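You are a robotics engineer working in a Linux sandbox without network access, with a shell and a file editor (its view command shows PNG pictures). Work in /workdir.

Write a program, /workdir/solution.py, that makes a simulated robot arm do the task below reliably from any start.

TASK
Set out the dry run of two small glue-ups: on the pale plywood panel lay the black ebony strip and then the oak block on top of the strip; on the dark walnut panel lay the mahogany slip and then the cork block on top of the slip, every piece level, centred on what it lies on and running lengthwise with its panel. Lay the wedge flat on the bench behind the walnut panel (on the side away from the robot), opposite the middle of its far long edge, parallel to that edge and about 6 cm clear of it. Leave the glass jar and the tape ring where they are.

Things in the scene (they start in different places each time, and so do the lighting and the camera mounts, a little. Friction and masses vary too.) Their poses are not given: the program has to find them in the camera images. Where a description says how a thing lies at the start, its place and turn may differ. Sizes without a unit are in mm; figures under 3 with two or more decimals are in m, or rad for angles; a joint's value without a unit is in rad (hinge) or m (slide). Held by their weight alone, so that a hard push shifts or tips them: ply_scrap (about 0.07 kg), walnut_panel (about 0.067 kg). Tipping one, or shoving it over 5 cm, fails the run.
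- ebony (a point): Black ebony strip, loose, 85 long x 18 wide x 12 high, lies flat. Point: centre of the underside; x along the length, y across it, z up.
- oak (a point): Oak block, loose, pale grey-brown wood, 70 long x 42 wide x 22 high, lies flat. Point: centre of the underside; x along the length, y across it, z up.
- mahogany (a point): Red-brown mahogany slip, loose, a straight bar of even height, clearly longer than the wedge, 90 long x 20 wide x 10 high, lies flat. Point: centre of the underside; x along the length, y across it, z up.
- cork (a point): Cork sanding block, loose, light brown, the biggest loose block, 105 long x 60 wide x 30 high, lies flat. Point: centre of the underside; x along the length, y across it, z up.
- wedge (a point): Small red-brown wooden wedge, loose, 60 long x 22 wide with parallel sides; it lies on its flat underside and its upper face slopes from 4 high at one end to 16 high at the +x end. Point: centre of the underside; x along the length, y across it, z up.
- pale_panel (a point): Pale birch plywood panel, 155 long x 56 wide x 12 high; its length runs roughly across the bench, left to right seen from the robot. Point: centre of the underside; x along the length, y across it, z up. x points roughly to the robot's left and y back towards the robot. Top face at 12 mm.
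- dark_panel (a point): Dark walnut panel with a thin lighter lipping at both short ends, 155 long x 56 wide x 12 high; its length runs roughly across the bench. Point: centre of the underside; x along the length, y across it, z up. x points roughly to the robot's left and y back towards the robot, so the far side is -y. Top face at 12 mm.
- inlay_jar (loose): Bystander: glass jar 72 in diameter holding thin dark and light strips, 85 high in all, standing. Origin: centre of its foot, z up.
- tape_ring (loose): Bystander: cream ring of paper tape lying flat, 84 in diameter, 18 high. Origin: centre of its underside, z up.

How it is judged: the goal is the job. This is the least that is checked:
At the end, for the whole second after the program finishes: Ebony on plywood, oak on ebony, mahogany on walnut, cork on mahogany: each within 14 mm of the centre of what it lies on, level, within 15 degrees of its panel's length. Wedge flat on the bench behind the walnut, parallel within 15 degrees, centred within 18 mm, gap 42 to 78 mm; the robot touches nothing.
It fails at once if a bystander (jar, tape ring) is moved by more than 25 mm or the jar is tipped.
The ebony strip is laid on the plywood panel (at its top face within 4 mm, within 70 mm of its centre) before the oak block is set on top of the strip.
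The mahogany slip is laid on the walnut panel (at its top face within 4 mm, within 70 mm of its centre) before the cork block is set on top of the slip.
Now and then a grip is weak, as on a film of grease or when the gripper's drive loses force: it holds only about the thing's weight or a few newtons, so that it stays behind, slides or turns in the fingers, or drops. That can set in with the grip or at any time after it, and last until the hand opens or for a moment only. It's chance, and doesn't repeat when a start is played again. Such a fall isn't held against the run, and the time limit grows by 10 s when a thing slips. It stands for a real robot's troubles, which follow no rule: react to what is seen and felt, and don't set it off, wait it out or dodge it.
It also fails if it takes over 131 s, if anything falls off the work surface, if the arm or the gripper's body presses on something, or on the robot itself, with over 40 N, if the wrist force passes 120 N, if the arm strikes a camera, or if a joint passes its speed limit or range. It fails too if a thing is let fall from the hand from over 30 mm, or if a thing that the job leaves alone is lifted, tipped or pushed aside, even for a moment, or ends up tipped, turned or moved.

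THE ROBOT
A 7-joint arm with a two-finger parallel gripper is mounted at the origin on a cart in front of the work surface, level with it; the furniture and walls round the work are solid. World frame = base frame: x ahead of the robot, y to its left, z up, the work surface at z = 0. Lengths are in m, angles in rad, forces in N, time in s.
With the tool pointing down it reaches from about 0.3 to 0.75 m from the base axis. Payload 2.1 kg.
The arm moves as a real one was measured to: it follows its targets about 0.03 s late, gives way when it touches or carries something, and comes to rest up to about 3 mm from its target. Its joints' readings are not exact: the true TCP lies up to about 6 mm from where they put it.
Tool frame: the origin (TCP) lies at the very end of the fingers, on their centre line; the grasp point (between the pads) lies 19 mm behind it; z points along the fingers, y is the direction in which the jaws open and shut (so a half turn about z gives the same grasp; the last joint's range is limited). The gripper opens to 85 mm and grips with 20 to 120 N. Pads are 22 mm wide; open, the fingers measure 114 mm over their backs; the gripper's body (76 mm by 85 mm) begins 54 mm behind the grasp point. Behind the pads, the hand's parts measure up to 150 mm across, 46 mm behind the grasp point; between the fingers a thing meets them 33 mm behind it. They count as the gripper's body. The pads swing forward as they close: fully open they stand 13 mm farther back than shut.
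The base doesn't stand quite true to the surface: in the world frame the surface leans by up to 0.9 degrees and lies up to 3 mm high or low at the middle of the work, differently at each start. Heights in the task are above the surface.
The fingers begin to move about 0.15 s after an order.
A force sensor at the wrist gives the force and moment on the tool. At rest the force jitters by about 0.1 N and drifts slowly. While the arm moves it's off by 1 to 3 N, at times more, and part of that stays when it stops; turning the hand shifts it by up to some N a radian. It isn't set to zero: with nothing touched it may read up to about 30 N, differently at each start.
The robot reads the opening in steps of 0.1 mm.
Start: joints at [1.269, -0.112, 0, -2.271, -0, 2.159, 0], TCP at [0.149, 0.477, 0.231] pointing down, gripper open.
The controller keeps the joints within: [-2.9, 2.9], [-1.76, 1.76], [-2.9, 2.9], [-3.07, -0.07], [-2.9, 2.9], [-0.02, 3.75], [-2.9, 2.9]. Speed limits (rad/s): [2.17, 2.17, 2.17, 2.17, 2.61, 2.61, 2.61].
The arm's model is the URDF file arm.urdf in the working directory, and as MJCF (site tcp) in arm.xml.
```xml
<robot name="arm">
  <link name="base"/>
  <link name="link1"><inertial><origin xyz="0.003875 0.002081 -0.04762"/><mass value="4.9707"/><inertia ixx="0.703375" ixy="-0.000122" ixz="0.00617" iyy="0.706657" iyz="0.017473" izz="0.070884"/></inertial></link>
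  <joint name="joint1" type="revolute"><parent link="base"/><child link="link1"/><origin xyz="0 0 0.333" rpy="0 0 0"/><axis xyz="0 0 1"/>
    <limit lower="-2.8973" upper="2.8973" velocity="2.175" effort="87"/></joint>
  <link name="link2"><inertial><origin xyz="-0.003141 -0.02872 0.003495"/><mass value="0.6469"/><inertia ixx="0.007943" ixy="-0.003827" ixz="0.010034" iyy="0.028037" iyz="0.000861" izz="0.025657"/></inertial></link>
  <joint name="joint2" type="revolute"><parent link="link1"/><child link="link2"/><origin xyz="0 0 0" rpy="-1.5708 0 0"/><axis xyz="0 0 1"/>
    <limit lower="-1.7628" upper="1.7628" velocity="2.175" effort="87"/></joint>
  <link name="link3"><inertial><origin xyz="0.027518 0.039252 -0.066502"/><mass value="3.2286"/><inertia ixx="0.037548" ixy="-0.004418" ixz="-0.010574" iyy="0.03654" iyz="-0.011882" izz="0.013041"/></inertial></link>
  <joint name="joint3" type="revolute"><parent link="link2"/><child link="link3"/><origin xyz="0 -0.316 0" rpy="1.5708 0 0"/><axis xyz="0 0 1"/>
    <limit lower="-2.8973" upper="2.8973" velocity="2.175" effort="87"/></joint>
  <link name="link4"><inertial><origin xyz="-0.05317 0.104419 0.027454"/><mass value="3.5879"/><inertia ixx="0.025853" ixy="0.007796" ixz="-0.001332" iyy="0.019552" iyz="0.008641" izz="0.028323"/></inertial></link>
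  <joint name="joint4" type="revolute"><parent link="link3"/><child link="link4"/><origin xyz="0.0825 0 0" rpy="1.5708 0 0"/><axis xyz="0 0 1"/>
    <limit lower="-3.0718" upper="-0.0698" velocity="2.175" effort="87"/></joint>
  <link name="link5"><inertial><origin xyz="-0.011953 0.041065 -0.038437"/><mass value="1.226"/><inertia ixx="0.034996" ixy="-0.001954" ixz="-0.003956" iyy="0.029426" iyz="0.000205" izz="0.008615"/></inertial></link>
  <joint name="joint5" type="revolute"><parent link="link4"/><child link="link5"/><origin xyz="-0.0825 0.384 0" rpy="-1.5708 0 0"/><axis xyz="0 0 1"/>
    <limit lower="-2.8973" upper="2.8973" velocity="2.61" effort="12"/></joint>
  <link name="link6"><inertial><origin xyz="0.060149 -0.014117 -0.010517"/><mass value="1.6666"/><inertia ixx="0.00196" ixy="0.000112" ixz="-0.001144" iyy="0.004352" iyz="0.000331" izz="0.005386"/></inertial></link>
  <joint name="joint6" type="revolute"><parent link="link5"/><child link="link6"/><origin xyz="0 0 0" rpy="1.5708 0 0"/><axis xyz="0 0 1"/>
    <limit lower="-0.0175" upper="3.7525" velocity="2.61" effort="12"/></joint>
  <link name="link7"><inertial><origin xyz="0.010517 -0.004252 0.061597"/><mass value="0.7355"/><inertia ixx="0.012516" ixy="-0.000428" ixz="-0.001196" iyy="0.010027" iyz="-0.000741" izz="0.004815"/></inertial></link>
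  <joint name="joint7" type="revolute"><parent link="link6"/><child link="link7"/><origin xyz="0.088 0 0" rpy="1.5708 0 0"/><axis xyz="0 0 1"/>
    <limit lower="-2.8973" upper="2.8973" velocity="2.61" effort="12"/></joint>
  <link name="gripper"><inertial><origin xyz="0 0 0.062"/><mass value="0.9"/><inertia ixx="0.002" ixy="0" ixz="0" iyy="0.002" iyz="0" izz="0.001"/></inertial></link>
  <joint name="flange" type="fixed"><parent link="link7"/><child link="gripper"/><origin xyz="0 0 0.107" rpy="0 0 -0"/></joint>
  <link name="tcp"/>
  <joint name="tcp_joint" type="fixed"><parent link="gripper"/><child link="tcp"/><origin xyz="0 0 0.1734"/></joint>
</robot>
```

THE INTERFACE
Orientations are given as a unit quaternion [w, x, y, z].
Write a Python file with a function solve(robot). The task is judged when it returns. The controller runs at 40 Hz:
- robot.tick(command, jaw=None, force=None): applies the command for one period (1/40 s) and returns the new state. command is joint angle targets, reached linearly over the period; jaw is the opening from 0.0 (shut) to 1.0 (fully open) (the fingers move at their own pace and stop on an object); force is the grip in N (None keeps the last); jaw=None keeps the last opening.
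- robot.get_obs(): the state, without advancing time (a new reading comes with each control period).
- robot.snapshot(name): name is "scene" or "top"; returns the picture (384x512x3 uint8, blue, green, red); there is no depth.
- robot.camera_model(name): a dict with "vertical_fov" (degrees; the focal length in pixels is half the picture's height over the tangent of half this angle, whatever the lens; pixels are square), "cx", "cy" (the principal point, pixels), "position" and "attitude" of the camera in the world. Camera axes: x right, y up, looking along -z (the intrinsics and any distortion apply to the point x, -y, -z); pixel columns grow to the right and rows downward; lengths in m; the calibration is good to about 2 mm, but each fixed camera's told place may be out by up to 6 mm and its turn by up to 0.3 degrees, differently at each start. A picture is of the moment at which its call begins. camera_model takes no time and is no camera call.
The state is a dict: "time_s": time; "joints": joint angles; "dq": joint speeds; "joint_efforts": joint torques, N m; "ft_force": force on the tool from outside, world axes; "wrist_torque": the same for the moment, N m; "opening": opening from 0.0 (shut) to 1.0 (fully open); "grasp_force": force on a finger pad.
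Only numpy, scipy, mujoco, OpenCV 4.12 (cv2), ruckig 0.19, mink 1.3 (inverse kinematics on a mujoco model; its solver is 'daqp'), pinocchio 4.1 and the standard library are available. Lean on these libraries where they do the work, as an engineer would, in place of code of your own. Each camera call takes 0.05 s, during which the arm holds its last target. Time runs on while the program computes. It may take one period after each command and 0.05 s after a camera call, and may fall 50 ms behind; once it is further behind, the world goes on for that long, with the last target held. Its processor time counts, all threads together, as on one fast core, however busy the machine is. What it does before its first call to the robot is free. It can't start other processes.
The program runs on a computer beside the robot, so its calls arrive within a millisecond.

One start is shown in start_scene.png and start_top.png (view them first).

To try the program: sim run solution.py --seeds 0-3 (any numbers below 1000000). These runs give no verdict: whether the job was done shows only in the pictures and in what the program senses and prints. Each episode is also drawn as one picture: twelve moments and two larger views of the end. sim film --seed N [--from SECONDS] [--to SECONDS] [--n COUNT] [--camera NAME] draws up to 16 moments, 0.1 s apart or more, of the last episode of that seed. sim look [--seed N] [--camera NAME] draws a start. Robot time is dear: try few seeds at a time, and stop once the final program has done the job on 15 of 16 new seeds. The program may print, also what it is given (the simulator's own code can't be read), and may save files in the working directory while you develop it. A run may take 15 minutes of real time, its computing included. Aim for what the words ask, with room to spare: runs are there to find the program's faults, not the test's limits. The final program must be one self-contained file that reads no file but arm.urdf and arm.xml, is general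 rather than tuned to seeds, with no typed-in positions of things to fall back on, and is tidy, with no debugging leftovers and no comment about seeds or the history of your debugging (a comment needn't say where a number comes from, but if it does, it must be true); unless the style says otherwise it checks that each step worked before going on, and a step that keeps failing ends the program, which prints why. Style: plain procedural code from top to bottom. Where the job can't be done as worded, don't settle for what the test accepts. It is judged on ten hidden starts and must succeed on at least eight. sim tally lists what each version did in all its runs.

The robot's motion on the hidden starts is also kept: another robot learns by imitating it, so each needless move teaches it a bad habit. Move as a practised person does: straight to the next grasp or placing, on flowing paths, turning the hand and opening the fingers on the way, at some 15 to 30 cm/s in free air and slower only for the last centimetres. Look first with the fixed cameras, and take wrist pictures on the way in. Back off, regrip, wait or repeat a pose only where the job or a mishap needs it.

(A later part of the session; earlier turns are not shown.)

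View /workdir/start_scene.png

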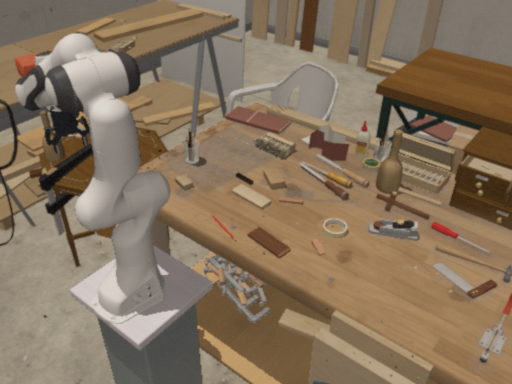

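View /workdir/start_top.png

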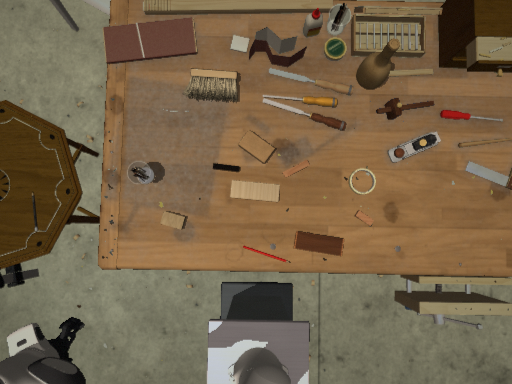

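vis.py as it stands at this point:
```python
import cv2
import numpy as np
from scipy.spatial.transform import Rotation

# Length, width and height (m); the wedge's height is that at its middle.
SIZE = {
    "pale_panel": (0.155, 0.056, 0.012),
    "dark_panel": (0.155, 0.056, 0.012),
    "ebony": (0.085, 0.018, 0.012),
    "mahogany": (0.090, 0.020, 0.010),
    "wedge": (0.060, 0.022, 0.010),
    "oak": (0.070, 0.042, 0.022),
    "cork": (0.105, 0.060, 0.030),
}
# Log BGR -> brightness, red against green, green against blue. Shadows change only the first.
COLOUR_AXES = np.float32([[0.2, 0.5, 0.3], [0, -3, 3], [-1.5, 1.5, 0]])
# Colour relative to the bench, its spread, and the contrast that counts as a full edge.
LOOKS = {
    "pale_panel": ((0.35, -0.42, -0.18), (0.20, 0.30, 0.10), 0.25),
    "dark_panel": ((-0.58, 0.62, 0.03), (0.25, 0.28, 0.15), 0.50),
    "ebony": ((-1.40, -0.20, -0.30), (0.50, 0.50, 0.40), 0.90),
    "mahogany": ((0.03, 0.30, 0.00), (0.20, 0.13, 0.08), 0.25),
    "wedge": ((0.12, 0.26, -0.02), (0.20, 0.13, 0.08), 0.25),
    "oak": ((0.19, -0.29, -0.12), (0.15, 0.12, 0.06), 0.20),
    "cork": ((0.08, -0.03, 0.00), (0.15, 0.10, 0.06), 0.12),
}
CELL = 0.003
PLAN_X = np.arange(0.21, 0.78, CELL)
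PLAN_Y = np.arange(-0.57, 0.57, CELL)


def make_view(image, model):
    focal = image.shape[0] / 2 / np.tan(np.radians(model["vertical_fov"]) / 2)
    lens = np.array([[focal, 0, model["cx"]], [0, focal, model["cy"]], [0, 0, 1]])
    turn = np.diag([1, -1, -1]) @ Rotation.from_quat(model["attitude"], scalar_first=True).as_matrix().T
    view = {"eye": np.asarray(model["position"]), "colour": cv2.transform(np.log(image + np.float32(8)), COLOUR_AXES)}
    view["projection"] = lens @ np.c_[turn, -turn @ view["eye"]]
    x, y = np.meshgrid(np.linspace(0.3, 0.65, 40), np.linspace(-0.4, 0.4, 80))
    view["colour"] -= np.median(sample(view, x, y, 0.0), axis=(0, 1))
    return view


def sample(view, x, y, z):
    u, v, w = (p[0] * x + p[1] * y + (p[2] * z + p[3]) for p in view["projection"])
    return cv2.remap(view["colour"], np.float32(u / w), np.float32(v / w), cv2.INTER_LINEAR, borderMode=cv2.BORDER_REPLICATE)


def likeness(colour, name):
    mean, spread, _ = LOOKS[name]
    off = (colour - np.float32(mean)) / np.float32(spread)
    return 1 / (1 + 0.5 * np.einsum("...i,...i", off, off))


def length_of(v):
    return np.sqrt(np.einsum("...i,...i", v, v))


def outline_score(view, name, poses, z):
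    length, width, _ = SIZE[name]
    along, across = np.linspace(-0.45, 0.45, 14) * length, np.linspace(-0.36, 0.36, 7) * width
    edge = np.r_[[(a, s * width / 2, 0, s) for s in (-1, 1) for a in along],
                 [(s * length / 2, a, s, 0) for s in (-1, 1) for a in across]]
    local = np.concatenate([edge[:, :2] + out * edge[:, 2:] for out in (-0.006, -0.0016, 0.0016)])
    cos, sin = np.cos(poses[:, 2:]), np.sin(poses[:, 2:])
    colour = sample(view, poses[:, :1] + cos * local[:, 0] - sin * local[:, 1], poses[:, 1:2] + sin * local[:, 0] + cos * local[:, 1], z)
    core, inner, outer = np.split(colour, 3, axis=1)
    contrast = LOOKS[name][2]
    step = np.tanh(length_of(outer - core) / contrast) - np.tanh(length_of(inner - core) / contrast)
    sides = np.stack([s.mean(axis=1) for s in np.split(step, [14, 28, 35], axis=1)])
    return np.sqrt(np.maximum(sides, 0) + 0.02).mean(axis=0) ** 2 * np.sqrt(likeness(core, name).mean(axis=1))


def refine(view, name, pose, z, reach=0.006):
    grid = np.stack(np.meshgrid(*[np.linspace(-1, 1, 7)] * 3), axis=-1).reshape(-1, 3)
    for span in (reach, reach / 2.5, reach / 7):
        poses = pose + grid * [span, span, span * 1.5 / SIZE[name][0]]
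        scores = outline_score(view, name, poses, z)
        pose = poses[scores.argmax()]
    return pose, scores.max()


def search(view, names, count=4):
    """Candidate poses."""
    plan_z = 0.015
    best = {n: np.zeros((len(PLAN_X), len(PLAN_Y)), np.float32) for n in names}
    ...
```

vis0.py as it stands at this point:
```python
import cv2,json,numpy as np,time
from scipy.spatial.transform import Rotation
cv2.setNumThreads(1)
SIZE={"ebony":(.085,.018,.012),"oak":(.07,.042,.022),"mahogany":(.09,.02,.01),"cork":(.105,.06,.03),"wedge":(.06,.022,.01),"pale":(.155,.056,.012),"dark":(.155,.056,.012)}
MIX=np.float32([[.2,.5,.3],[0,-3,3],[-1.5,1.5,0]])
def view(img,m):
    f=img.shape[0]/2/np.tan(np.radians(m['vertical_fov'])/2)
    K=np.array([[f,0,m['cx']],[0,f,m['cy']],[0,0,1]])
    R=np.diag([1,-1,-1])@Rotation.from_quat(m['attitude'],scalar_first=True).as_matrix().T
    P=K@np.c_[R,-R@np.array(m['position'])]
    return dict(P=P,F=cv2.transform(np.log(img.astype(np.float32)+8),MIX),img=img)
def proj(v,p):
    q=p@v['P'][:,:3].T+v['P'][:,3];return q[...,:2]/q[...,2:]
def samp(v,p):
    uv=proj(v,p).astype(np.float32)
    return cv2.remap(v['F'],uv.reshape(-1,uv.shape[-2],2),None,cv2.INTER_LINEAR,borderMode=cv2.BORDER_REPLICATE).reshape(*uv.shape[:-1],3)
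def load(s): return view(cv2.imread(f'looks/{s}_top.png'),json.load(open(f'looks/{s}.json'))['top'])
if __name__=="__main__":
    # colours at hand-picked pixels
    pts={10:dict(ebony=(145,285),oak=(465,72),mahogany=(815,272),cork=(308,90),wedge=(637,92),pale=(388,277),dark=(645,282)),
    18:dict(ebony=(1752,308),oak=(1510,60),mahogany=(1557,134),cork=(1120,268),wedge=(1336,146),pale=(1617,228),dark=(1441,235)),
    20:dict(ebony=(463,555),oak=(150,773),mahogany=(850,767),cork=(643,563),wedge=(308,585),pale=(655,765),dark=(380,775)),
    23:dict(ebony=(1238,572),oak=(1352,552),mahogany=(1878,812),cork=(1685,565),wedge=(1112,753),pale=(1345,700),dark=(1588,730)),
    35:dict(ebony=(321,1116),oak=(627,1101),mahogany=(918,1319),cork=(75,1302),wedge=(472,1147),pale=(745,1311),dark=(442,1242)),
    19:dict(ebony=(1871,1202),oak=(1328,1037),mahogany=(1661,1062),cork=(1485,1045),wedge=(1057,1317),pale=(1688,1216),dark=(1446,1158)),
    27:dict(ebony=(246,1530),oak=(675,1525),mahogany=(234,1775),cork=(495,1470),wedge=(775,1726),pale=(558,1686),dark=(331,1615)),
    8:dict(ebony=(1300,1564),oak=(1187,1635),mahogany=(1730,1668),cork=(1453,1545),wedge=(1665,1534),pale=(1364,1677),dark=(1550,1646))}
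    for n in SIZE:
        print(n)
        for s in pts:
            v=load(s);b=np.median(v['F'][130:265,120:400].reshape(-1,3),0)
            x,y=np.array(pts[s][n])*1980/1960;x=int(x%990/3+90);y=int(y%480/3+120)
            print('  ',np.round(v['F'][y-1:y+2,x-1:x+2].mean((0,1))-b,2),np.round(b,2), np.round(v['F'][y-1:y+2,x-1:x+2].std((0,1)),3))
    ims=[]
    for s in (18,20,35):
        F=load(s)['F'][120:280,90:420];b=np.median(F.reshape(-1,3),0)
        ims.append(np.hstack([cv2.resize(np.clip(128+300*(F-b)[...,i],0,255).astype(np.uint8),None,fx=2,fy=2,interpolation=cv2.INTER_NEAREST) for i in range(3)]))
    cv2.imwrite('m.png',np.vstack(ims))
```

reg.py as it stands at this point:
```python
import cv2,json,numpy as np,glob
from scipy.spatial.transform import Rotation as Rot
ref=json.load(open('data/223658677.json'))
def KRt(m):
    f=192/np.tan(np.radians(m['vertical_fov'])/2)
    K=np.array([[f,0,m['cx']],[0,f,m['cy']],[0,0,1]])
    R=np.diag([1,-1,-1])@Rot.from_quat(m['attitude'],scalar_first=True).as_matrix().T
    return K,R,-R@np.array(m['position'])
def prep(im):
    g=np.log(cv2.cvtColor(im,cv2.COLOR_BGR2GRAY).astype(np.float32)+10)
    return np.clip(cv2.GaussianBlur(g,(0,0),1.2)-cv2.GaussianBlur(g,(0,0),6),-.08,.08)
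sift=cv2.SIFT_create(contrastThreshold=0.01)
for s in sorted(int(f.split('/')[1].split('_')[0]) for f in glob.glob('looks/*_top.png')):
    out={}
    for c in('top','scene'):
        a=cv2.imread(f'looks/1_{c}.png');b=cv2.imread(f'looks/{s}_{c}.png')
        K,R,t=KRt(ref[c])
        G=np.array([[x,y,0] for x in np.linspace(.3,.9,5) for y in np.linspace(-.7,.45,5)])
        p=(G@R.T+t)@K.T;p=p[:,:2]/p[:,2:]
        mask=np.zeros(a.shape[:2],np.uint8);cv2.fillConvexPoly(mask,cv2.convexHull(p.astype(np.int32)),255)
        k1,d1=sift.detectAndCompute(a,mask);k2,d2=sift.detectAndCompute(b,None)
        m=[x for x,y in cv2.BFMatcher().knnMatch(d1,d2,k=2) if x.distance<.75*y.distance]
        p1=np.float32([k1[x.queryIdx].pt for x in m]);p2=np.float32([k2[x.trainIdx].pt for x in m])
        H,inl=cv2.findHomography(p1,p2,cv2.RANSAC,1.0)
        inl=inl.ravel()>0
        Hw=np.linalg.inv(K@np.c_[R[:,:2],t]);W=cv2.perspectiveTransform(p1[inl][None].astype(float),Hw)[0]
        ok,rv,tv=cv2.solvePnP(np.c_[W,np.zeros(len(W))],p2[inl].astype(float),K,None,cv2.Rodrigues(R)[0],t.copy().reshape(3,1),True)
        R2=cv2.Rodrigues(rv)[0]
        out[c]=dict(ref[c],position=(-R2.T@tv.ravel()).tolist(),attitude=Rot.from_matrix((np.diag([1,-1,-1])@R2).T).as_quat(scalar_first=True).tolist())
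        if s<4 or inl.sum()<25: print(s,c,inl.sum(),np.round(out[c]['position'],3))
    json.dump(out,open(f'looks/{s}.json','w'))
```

```bash
cd /workdir; python3 - <<'E'
s=open('vis.py').read()
s=s[:s.index('def search(')]+'''def mean_over(padded, offsets):
    total = np.zeros((len(PLAN_X), len(PLAN_Y)), np.float32)
    for i, j in np.round(offsets / CELL).astype(int) + BORDER:
        total += padded[i:i + len(PLAN_X), j:j + len(PLAN_Y)]
    return total / len(offsets)

BORDER = 30
def plan_of(view, z):
    x, y = (axis[0] + CELL * np.arange(-BORDER, len(axis) + BORDER) for axis in (PLAN_X, PLAN_Y))
    return sample(view, *np.meshgrid(x, y, indexing="ij"), z)

def turn_matrix(a):
    return np.array([[np.cos(a), -np.sin(a)], [np.sin(a), np.cos(a)]])

IN_REACH = np.abs(np.hypot(PLAN_X[:, None], PLAN_Y) - 0.52) < 0.24

def candidates(view, name, z, count=4):
    length, width, _ = SIZE[name]
    plan = plan_of(view, z)
    alike = cv2.blur(likeness(plan, name), (3, 3))
    gx, gy = (cv2.Sobel(plan, -1, *order, scale=0.25 / LOOKS[name][2]) for order in ((0, 1), (1, 0)))
    xx, xy, yy = (np.einsum("...i,...i", a, b) for a, b in ((gx, gx), (gx, gy), (gy, gy)))
    even, odd = (cv2.GaussianBlur(part / (xx + yy + 0.5), (3, 3), 0) for part in (xx - yy, 2 * xy))
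    long_side = np.c_[np.linspace(-0.42, 0.42, 6) * length, np.full(6, width / 2)]
    short_side = np.c_[np.full(3, length / 2), np.linspace(-0.3, 0.3, 3) * width]
    inside = np.c_[np.linspace(-0.4, 0.4, 6) * length, np.resize([-0.2, 0.2], 6) * width]
    best, best_turn = np.zeros((2,) + IN_REACH.shape, np.float32)
    for turn in np.radians(np.arange(0, 180, 6)):
        edge = even * np.float32(np.cos(2 * turn)) + odd * np.float32(np.sin(2 * turn))
        frame = turn_matrix(turn).T
        score = mean_over(alike, inside @ frame) ** 4
        for side, facing in ((long_side, -1), (-long_side, -1), (short_side, 1), (-short_side, 1)):
            score *= np.maximum(facing * mean_over(edge, side @ frame), 0) + 0.05
        best_turn[score > best] = turn
        np.maximum(best, score, out=best)
    best *= IN_REACH
    found = []
    for _ in range(count):
        i, j = np.unravel_index(best.argmax(), best.shape)
        found.append(refine(view, name, np.array([PLAN_X[i], PLAN_Y[j], best_turn[i, j]]), z))
        cv2.circle(best, (int(j), int(i)), 5, 0, -1)
    return sorted(found, key=lambda f: -f[1])

def circle(radius, n=16):
    a = np.arange(n) * 2 * np.pi / n
    return radius * np.c_[np.cos(a), np.sin(a)]

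def peak(score):
    i, j = np.unravel_index((score * IN_REACH).argmax(), score.shape)
    return np.array([PLAN_X[i], PLAN_Y[j]]), score[i, j]

def find_ring(view):
    pale = np.clip(plan_of(view, 0.018) @ np.float32([1, -0.5, 0]), 0, 0.6)
    return peak(mean_over(pale, circle(0.039)) - np.maximum(mean_over(pale, circle(0.027)), mean_over(pale, circle(0.051))))

def find_jar(view):
    plan = plan_of(view, 0.042)
    grey = np.clip(-plan[..., 2], 0.1, 0.4)
    dark = np.clip(-cv2.erode(plan[..., 0], np.ones((3, 3))), 0, 0.8)
    glass = np.minimum(mean_over(grey, circle(0.031)), mean_over(grey, circle(0.018))) - mean_over(grey, circle(0.052))
    return peak(np.maximum(glass, 0) * (0.2 + mean_over(dark, circle(0.01, 8))))
'''
open('vis.py','w').write(s)
E
cat > tv.py <<'E'
import sys,json,time,pickle,importlib
from vis import *
cv2.setNumThreads(1)
res={};ims=[]
for s in range(1,61):
    img=cv2.imread(f'looks/{s}_top.png');t=time.process_time()
    v=make_view(img,json.load(open(f'looks/{s}.json'))['top'])
    r={};line=''
    for n in SIZE:
        c=candidates(v,n,SIZE[n][2])
        if n=='wedge': c=[k for k in c if np.hypot(*(k[0][:2]-r['mahogany'][:2]))>.035]
        r[n]=c[0][0]
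        alt=[k[1] for k in c if np.hypot(*(k[0][:2]-c[0][0][:2]))>.004]
        line+=f' {n[:4]} {c[0][1]:.2f}/{max(alt+[0]):.2f}'
    r['ring'],a=find_ring(v);r['jar'],b=find_jar(v)
    print(s,line,f'{a:.2f} {b:.2f} t{time.process_time()-t:.2f}');res[s]=r
    big=cv2.resize(img,None,fx=2,fy=2,interpolation=cv2.INTER_CUBIC)
    def dr(p,z,col):
        q=np.c_[p,np.full(len(p),z),np.ones(len(p))]@v['projection'].T;q=(q[:,:2]/q[:,2:]+.5)*2-.5
        cv2.polylines(big,[np.int32(q*16)],True,col,1,cv2.LINE_AA,4)
    for n,col in zip(SIZE,[(255,0,0),(0,255,255),(255,255,255),(255,255,0),(255,0,255),(0,0,255),(0,255,0)]):
        dr(r[n][:2]+(np.array([[1,1],[1,-1],[-1,-1],[-1,1]])*SIZE[n][:2]/2)@turn_matrix(r[n][2]).T,SIZE[n][2],col)
    dr(r['ring']+circle(.042),.018,(255,0,0));dr(r['jar']+circle(.036),.085,(0,255,0))
    ims.append(cv2.putText(big[230:550,185:845].copy(),str(s),(5,20),0,.7,(255,255,255),2))
pickle.dump(res,open('res.pk','wb'))
for k in range(3): cv2.imwrite(f'm{k}.png',np.vstack([np.hstack((ims[k*21:]+ims)[i:i+3]) for i in range(0,21,3)]))
E
python3 tv.py
```

View /workdir/m0.png

```text
1  pale 0.49/0.27 dark 0.32/0.17 ebon 0.41/0.26 maho 0.44/0.28 wedg 0.50/0.21 oak 0.50/0.29 cork 0.28/0.26 0.55 0.14 t0.40
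2  pale 0.50/0.25 dark 0.37/0.29 ebon 0.54/0.23 maho 0.45/0.25 wedg 0.46/0.00 oak 0.44/0.36 cork 0.27/0.26 0.58 0.12 t0.35
3  pale 0.52/0.33 dark 0.33/0.17 ebon 0.45/0.23 maho 0.45/0.26 wedg 0.33/0.16 oak 0.48/0.30 cork 0.25/0.21 0.56 0.13 t0.35
4  pale 0.47/0.22 dark 0.30/0.27 ebon 0.43/0.23 maho 0.44/0.20 wedg 0.31/0.00 oak 0.43/0.20 cork 0.36/0.26 0.52 0.14 t0.37
5  pale 0.40/0.21 dark 0.32/0.19 ebon 0.40/0.24 maho 0.33/0.19 wedg 0.30/0.00 oak 0.46/0.20 cork 0.39/0.24 0.57 0.16 t0.37
6  pale 0.54/0.24 dark 0.30/0.26 ebon 0.43/0.24 maho 0.41/0.25 wedg 0.49/0.00 oak 0.49/0.22 cork 0.25/0.25 0.52 0.10 t0.38
7  pale 0.50/0.26 dark 0.34/0.19 ebon 0.40/0.27 maho 0.45/0.24 wedg 0.38/0.00 oak 0.46/0.23 cork 0.31/0.21 0.52 0.16 t0.37
8  pale 0.45/0.24 dark 0.29/0.19 ebon 0.42/0.26 maho 0.38/0.19 wedg 0.24/0.14 oak 0.46/0.24 cork 0.35/0.24 0.57 0.12 t0.35
9  pale 0.52/0.25 dark 0.28/0.26 ebon 0.42/0.21 maho 0.45/0.26 wedg 0.48/0.00 oak 0.48/0.22 cork 0.26/0.21 0.55 0.11 t0.36
10  pale 0.53/0.27 dark 0.32/0.28 ebon 0.39/0.24 maho 0.46/0.24 wedg 0.44/0.19 oak 0.49/0.33 cork 0.31/0.20 0.55 0.15 t0.35
11  pale 0.51/0.31 dark 0.37/0.30 ebon 0.49/0.20 maho 0.49/0.25 wedg 0.38/0.00 oak 0.51/0.32 cork 0.28/0.28 0.56 0.14 t0.36
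12  pale 0.51/0.26 dark 0.33/0.23 ebon 0.42/0.22 maho 0.45/0.23 wedg 0.32/0.00 oak 0.42/0.26 cork 0.29/0.23 0.55 0.12 t0.36
13  pale 0.52/0.27 dark 0.32/0.25 ebon 0.41/0.24 maho 0.43/0.25 wedg 0.42/0.00 oak 0.52/0.28 cork 0.26/0.25 0.56 0.13 t0.36
14  pale 0.53/0.23 dark 0.28/0.17 ebon 0.43/0.18 maho 0.62/0.23 wedg 0.48/0.00 oak 0.51/0.36 cork 0.27/0.22 0.58 0.17 t0.35
15  pale 0.49/0.24 dark 0.36/0.33 ebon 0.39/0.23 maho 0.47/0.20 wedg 0.26/0.00 oak 0.51/0.25 cork 0.23/0.18 0.54 0.10 t0.37
16  pale 0.45/0.24 dark 0.29/0.19 ebon 0.38/0.23 maho 0.45/0.21 wedg 0.33/0.00 oak 0.46/0.22 cork 0.25/0.17 0.54 0.12 t0.36
17  pale 0.57/0.23 dark 0.31/0.26 ebon 0.41/0.26 maho 0.46/0.27 wedg 0.55/0.22 oak 0.48/0.24 cork 0.28/0.18 0.52 0.13 t0.37
18  pale 0.53/0.29 dark 0.32/0.22 ebon 0.41/0.24 maho 0.44/0.27 wedg 0.56/0.00 oak 0.44/0.35 cork 0.31/0.24 0.56 0.14 t0.35
19  pale 0.50/0.26 dark 0.30/0.16 ebon 0.44/0.25 maho 0.42/0.25 wedg 0.47/0.27 oak 0.45/0.24 cork 0.25/0.21 0.55 0.12 t0.35
20  pale 0.56/0.30 dark 0.33/0.26 ebon 0.36/0.30 maho 0.48/0.31 wedg 0.58/0.27 oak 0.55/0.30 cork 0.24/0.21 0.53 0.12 t0.34
21  pale 0.48/0.24 dark 0.30/0.26 ebon 0.39/0.23 maho 0.44/0.35 wedg 0.47/0.19 oak 0.44/0.24 cork 0.23/0.20 0.53 0.11 t0.35
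22  pale 0.48/0.29 dark 0.34/0.18 ebon 0.37/0.22 maho 0.43/0.23 wedg 0.39/0.00 oak 0.46/0.24 cork 0.25/0.25 0.57 0.11 t0.34
23  pale 0.46/0.37 dark 0.31/0.28 ebon 0.47/0.25 maho 0.46/0.30 wedg 0.52/0.23 oak 0.38/0.29 cork 0.30/0.27 0.57 0.13 t0.35
24  pale 0.38/0.23 dark 0.29/0.15 ebon 0.42/0.25 maho 0.44/0.22 wedg 0.24/0.00 oak 0.44/0.23 cork 0.28/0.21 0.53 0.10 t0.34
25  pale 0.52/0.30 dark 0.29/0.23 ebon 0.38/0.21 maho 0.46/0.25 wedg 0.53/0.24 oak 0.49/0.30 cork 0.28/0.28 0.57 0.11 t0.34
26  pale 0.52/0.30 dark 0.29/0.22 ebon 0.45/0.20 maho 0.45/0.25 wedg 0.51/0.23 oak 0.59/0.27 cork 0.26/0.19 0.52 0.11 t0.35
27  pale 0.50/0.23 dark 0.33/0.16 ebon 0.43/0.22 maho 0.42/0.23 wedg 0.35/0.00 oak 0.44/0.25 cork 0.25/0.24 0.56 0.16 t0.35
28  pale 0.51/0.22 dark 0.32/0.31 ebon 0.46/0.20 maho 0.47/0.23 wedg 0.33/0.00 oak 0.45/0.31 cork 0.30/0.22 0.55 0.15 t0.35
29  pale 0.55/0.27 dark 0.30/0.30 ebon 0.42/0.25 maho 0.43/0.29 wedg 0.44/0.20 oak 0.47/0.24 cork 0.26/0.23 0.56 0.13 t0.37
30  pale 0.51/0.25 dark 0.34/0.13 ebon 0.40/0.22 maho 0.43/0.26 wedg 0.49/0.26 oak 0.50/0.29 cork 0.27/0.20 0.55 0.10 t0.35
31  pale 0.44/0.26 dark 0.32/0.28 ebon 0.44/0.27 maho 0.45/0.26 wedg 0.50/0.17 oak 0.41/0.23 cork 0.31/0.25 0.54 0.11 t0.34
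32  pale 0.42/0.22 dark 0.29/0.14 ebon 0.36/0.27 maho 0.44/0.18 wedg 0.27/0.00 oak 0.40/0.21 cork 0.26/0.21 0.53 0.11 t0.36
33  pale 0.48/0.35 dark 0.32/0.17 ebon 0.39/0.22 maho 0.48/0.23 wedg 0.35/0.26 oak 0.44/0.25 cork 0.28/0.24 0.56 0.14 t0.35
34  pale 0.51/0.26 dark 0.30/0.16 ebon 0.36/0.23 maho 0.45/0.24 wedg 0.51/0.19 oak 0.50/0.27 cork 0.30/0.17 0.54 0.11 t0.35
35  pale 0.51/0.20 dark 0.30/0.26 ebon 0.35/0.25 maho 0.42/0.21 wedg 0.41/0.00 oak 0.42/0.23 cork 0.30/0.27 0.57 0.15 t0.34
36  pale 0.49/0.28 dark 0.34/0.26 ebon 0.41/0.26 maho 0.46/0.22 wedg 0.36/0.00 oak 0.52/0.28 cork 0.28/0.24 0.53 0.15 t0.37
37  pale 0.53/0.31 dark 0.29/0.16 ebon 0.40/0.26 maho 0.46/0.27 wedg 0.47/0.23 oak 0.50/0.26 cork 0.25/0.20 0.53 0.11 t0.35
38  pale 0.52/0.24 dark 0.32/0.27 ebon 0.42/0.25 maho 0.44/0.26 wedg 0.38/0.00 oak 0.60/0.25 cork 0.25/0.23 0.58 0.14 t0.35
39  pale 0.51/0.24 dark 0.28/0.13 ebon 0.42/0.20 maho 0.49/0.24 wedg 0.45/0.21 oak 0.45/0.24 cork 0.24/0.22 0.54 0.11 t0.35
40  pale 0.54/0.25 dark 0.36/0.28 ebon 0.44/0.28 maho 0.49/0.25 wedg 0.39/0.17 oak 0.46/0.25 cork 0.23/0.22 0.53 0.10 t0.35
41  pale 0.53/0.24 dark 0.33/0.16 ebon 0.43/0.24 maho 0.43/0.22 wedg 0.32/0.00 oak 0.50/0.34 cork 0.27/0.22 0.52 0.14 t0.36
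42  pale 0.55/0.25 dark 0.34/0.18 ebon 0.38/0.25 maho 0.45/0.28 wedg 0.48/0.00 oak 0.47/0.25 cork 0.25/0.22 0.55 0.15 t0.36
43  pale 0.51/0.25 dark 0.32/0.27 ebon 0.40/0.29 maho 0.56/0.21 wedg 0.44/0.00 oak 0.49/0.21 cork 0.28/0.24 0.55 0.12 t0.35
44  pale 0.55/0.29 dark 0.34/0.30 ebon 0.43/0.26 maho 0.48/0.24 wedg 0.50/0.20 oak 0.46/0.24 cork 0.28/0.26 0.58 0.13 t0.36
45  pale 0.55/0.23 dark 0.36/0.29 ebon 0.41/0.26 maho 0.46/0.27 wedg 0.55/0.23 oak 0.47/0.32 cork 0.26/0.25 0.56 0.14 t0.35
46  pale 0.49/0.24 dark 0.28/0.28 ebon 0.44/0.23 maho 0.49/0.24 wedg 0.37/0.00 oak 0.42/0.20 cork 0.24/0.24 0.52 0.16 t0.34
47  pale 0.51/0.23 dark 0.28/0.17 ebon 0.40/0.18 maho 0.42/0.25 wedg 0.32/0.00 oak 0.47/0.25 cork 0.22/0.22 0.53 0.12 t0.33
48  pale 0.51/0.27 dark 0.32/0.18 ebon 0.41/0.26 maho 0.46/0.31 wedg 0.38/0.00 oak 0.43/0.23 cork 0.25/0.24 0.51 0.12 t0.34
49  pale 0.60/0.25 dark 0.32/0.29 ebon 0.41/0.27 maho 0.44/0.25 wedg 0.43/0.19 oak 0.43/0.28 cork 0.27/0.18 0.56 0.11 t0.34
50  pale 0.51/0.28 dark 0.34/0.25 ebon 0.42/0.27 maho 0.41/0.29 wedg 0.54/0.22 oak 0.44/0.27 cork 0.28/0.21 0.55 0.12 t0.34
51  pale 0.47/0.23 dark 0.33/0.27 ebon 0.44/0.24 maho 0.42/0.23 wedg 0.36/0.00 oak 0.51/0.24 cork 0.25/0.22 0.55 0.12 t0.34
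52  pale 0.54/0.30 dark 0.30/0.24 ebon 0.39/0.21 maho 0.49/0.28 wedg 0.34/0.00 oak 0.57/0.34 cork 0.29/0.27 0.56 0.12 t0.35
53  pale 0.53/0.31 dark 0.32/0.17 ebon 0.44/0.26 maho 0.48/0.25 wedg 0.49/0.00 oak 0.48/0.34 cork 0.26/0.18 0.55 0.12 t0.35
54  pale 0.53/0.30 dark 0.30/0.15 ebon 0.37/0.28 maho 0.42/0.26 wedg 0.49/0.21 oak 0.51/0.27 cork 0.24/0.23 0.55 0.11 t0.35
55  pale 0.52/0.30 dark 0.33/0.19 ebon 0.41/0.26 maho 0.44/0.29 wedg 0.49/0.20 oak 0.46/0.23 cork 0.25/0.25 0.51 0.11 t0.35
56  pale 0.51/0.27 dark 0.37/0.19 ebon 0.45/0.24 maho 0.48/0.25 wedg 0.48/0.00 oak 0.43/0.28 cork 0.25/0.25 0.58 0.12 t0.34
57  pale 0.52/0.24 dark 0.33/0.17 ebon 0.41/0.21 maho 0.48/0.25 wedg 0.50/0.00 oak 0.46/0.28 cork 0.26/0.23 0.58 0.14 t0.33
58  pale 0.55/0.27 dark 0.30/0.26 ebon 0.36/0.21 maho 0.54/0.23 wedg 0.34/0.00 oak 0.52/0.30 cork 0.28/0.24 0.56 0.13 t0.33
59  pale 0.51/0.22 dark 0.31/0.27 ebon 0.44/0.24 maho 0.40/0.23 wedg 0.50/0.20 oak 0.50/0.24 cork 0.27/0.20 0.56 0.17 t0.34
60  pale 0.53/0.24 dark 0.39/0.19 ebon 0.38/0.24 maho 0.45/0.28 wedg 0.45/0.00 oak 0.51/0.34 cork 0.25/0.18 0.56 0.10 t0.35
```

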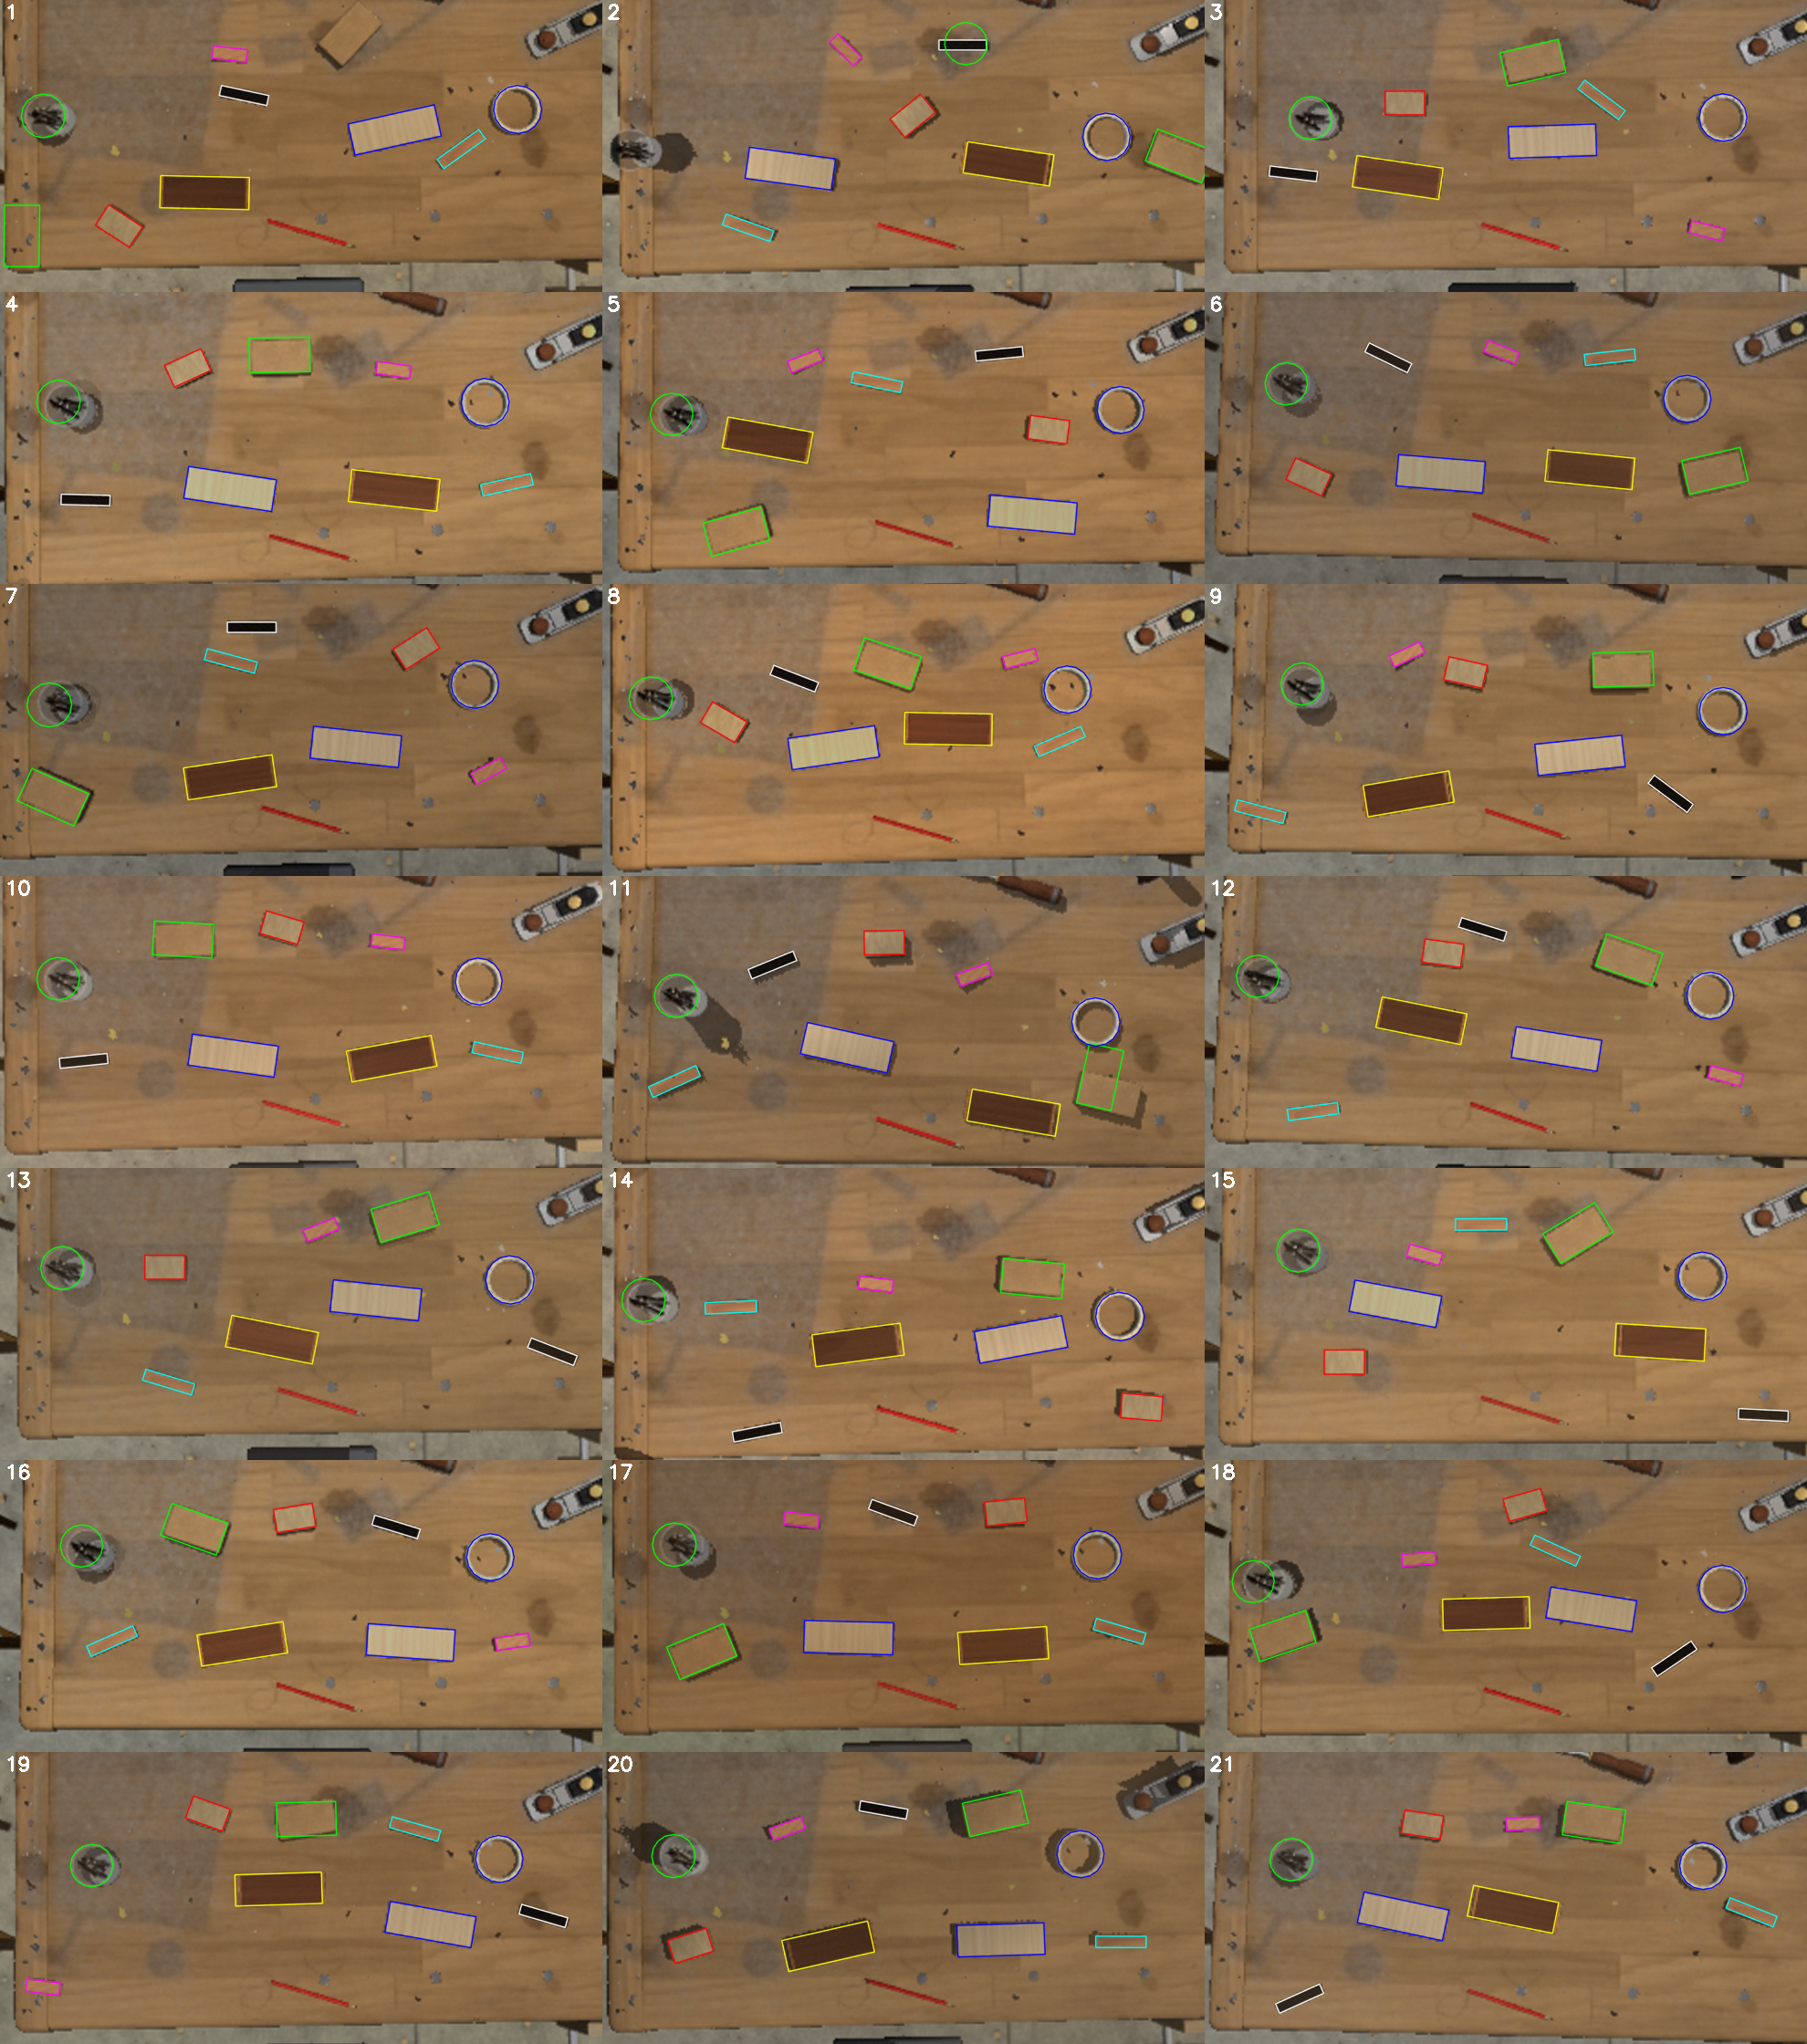

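```bash
cd /workdir; cat > prof.py <<'E'
import json,pickle
from vis import *
res=pickle.load(open('res.pk','rb'))
rows=[]
for n in SIZE:
    row=[]
    for s in (3,4,5,6,7,8,9,10,13,19,20):
        v=make_view(cv2.imread(f'looks/{s}_top.png'),json.load(open(f'looks/{s}.json'))['top'])
        L,W,H=SIZE[n];p=res[s][n]
        a,b=np.meshgrid(np.arange(-40,40)*.001+.0005,np.arange(-85,85)*.001+.0005)
        q=np.stack([b,a],-1)@turn_matrix(p[2]).T+p[:2]
        c=sample(v,q[...,0],q[...,1],H)
        im=np.clip(np.exp(c@np.linalg.inv(COLOUR_AXES).T)*140,0,255).astype(np.uint8)
        im=cv2.resize(im,None,fx=2,fy=2)
        for sx in(-1,1):
            for sy in(-1,1): cv2.circle(im,(int(80+sx*W*1000),int(170+sy*L*1000)),1,(0,0,255),-1)
        row.append(im[max(0,int(150-L*1000)):int(190+L*1000)])
    rows.append(np.hstack(row))
cv2.imwrite('m.png',np.vstack(rows))
E
python3 prof.py
```

View /workdir/m.png

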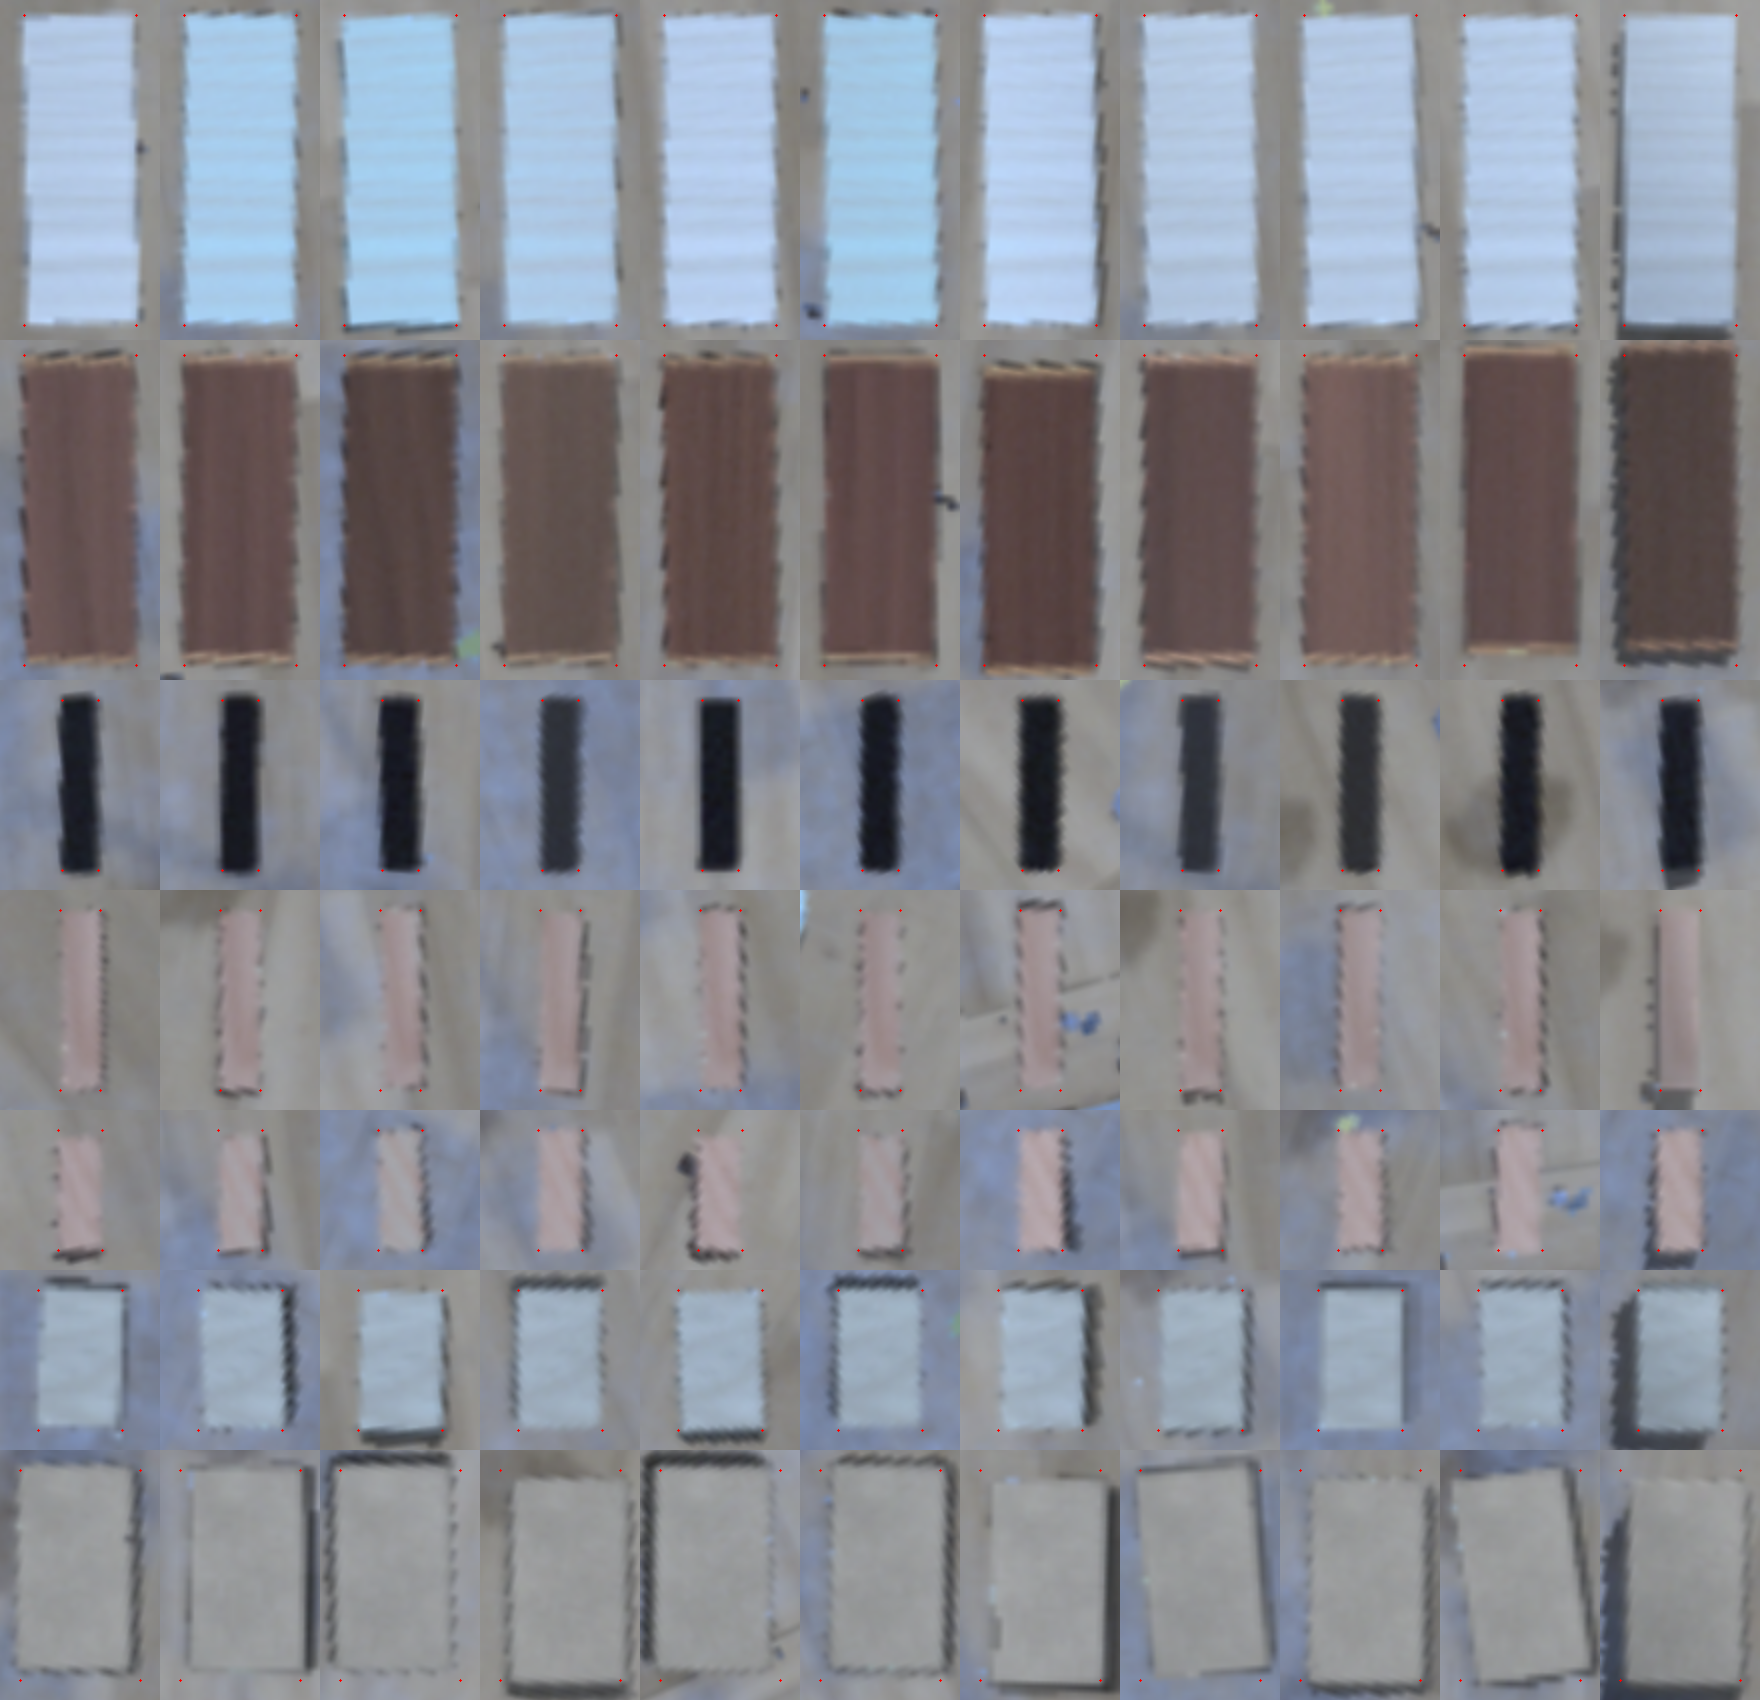

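```bash
cd /workdir; cat > fs.py <<'E'
import json,pickle,vis
from vis import *
res=pickle.load(open('res.pk','rb'))
V={s:make_view(cv2.imread(f'looks/{s}_top.png'),json.load(open(f'looks/{s}.json'))['top']) for s in range(3,30) if s!=11}
for n in SIZE:
    L,W,H=SIZE[n];T={}
    for dl in (-10,-8,-6,-4,-2,0,2):
        for dw in (-6,-4,-2,0,2):
            SIZE[n]=(L+dl/1000,W+dw/1000,H)
            T[dl,dw]=np.mean([refine(V[s],n,res[s][n],H)[1] for s in V])
    SIZE[n]=(L,W,H)
    print(n,[(k,round(float(T[k]),2)) for k in sorted(T,key=lambda k:-T[k])[:4]])
E
python3 fs.py
```

```text
pale_panel [((-2, -2), 0.66), ((-2, -4), 0.65), ((-4, -2), 0.64), ((-4, -4), 0.63)]
dark_panel [((-10, -2), 0.49), ((-10, -4), 0.48), ((-10, 0), 0.45), ((-8, -2), 0.43)]
ebony [((-2, -2), 0.45), ((0, -2), 0.45), ((-2, -4), 0.42), ((0, -4), 0.42)]
mahogany [((-2, -2), 0.52), ((-4, -2), 0.49), ((-2, -4), 0.49), ((0, -2), 0.48)]
wedge [((-2, -2), 0.47), ((-4, -2), 0.46), ((-2, -4), 0.44), ((-2, 0), 0.44)]
oak [((-2, -4), 0.62), ((-2, -2), 0.62), ((-4, -4), 0.59), ((-4, -2), 0.59)]
cork [((-6, -6), 0.62), ((-8, -6), 0.59), ((-4, -6), 0.57), ((-6, -4), 0.55)]
```

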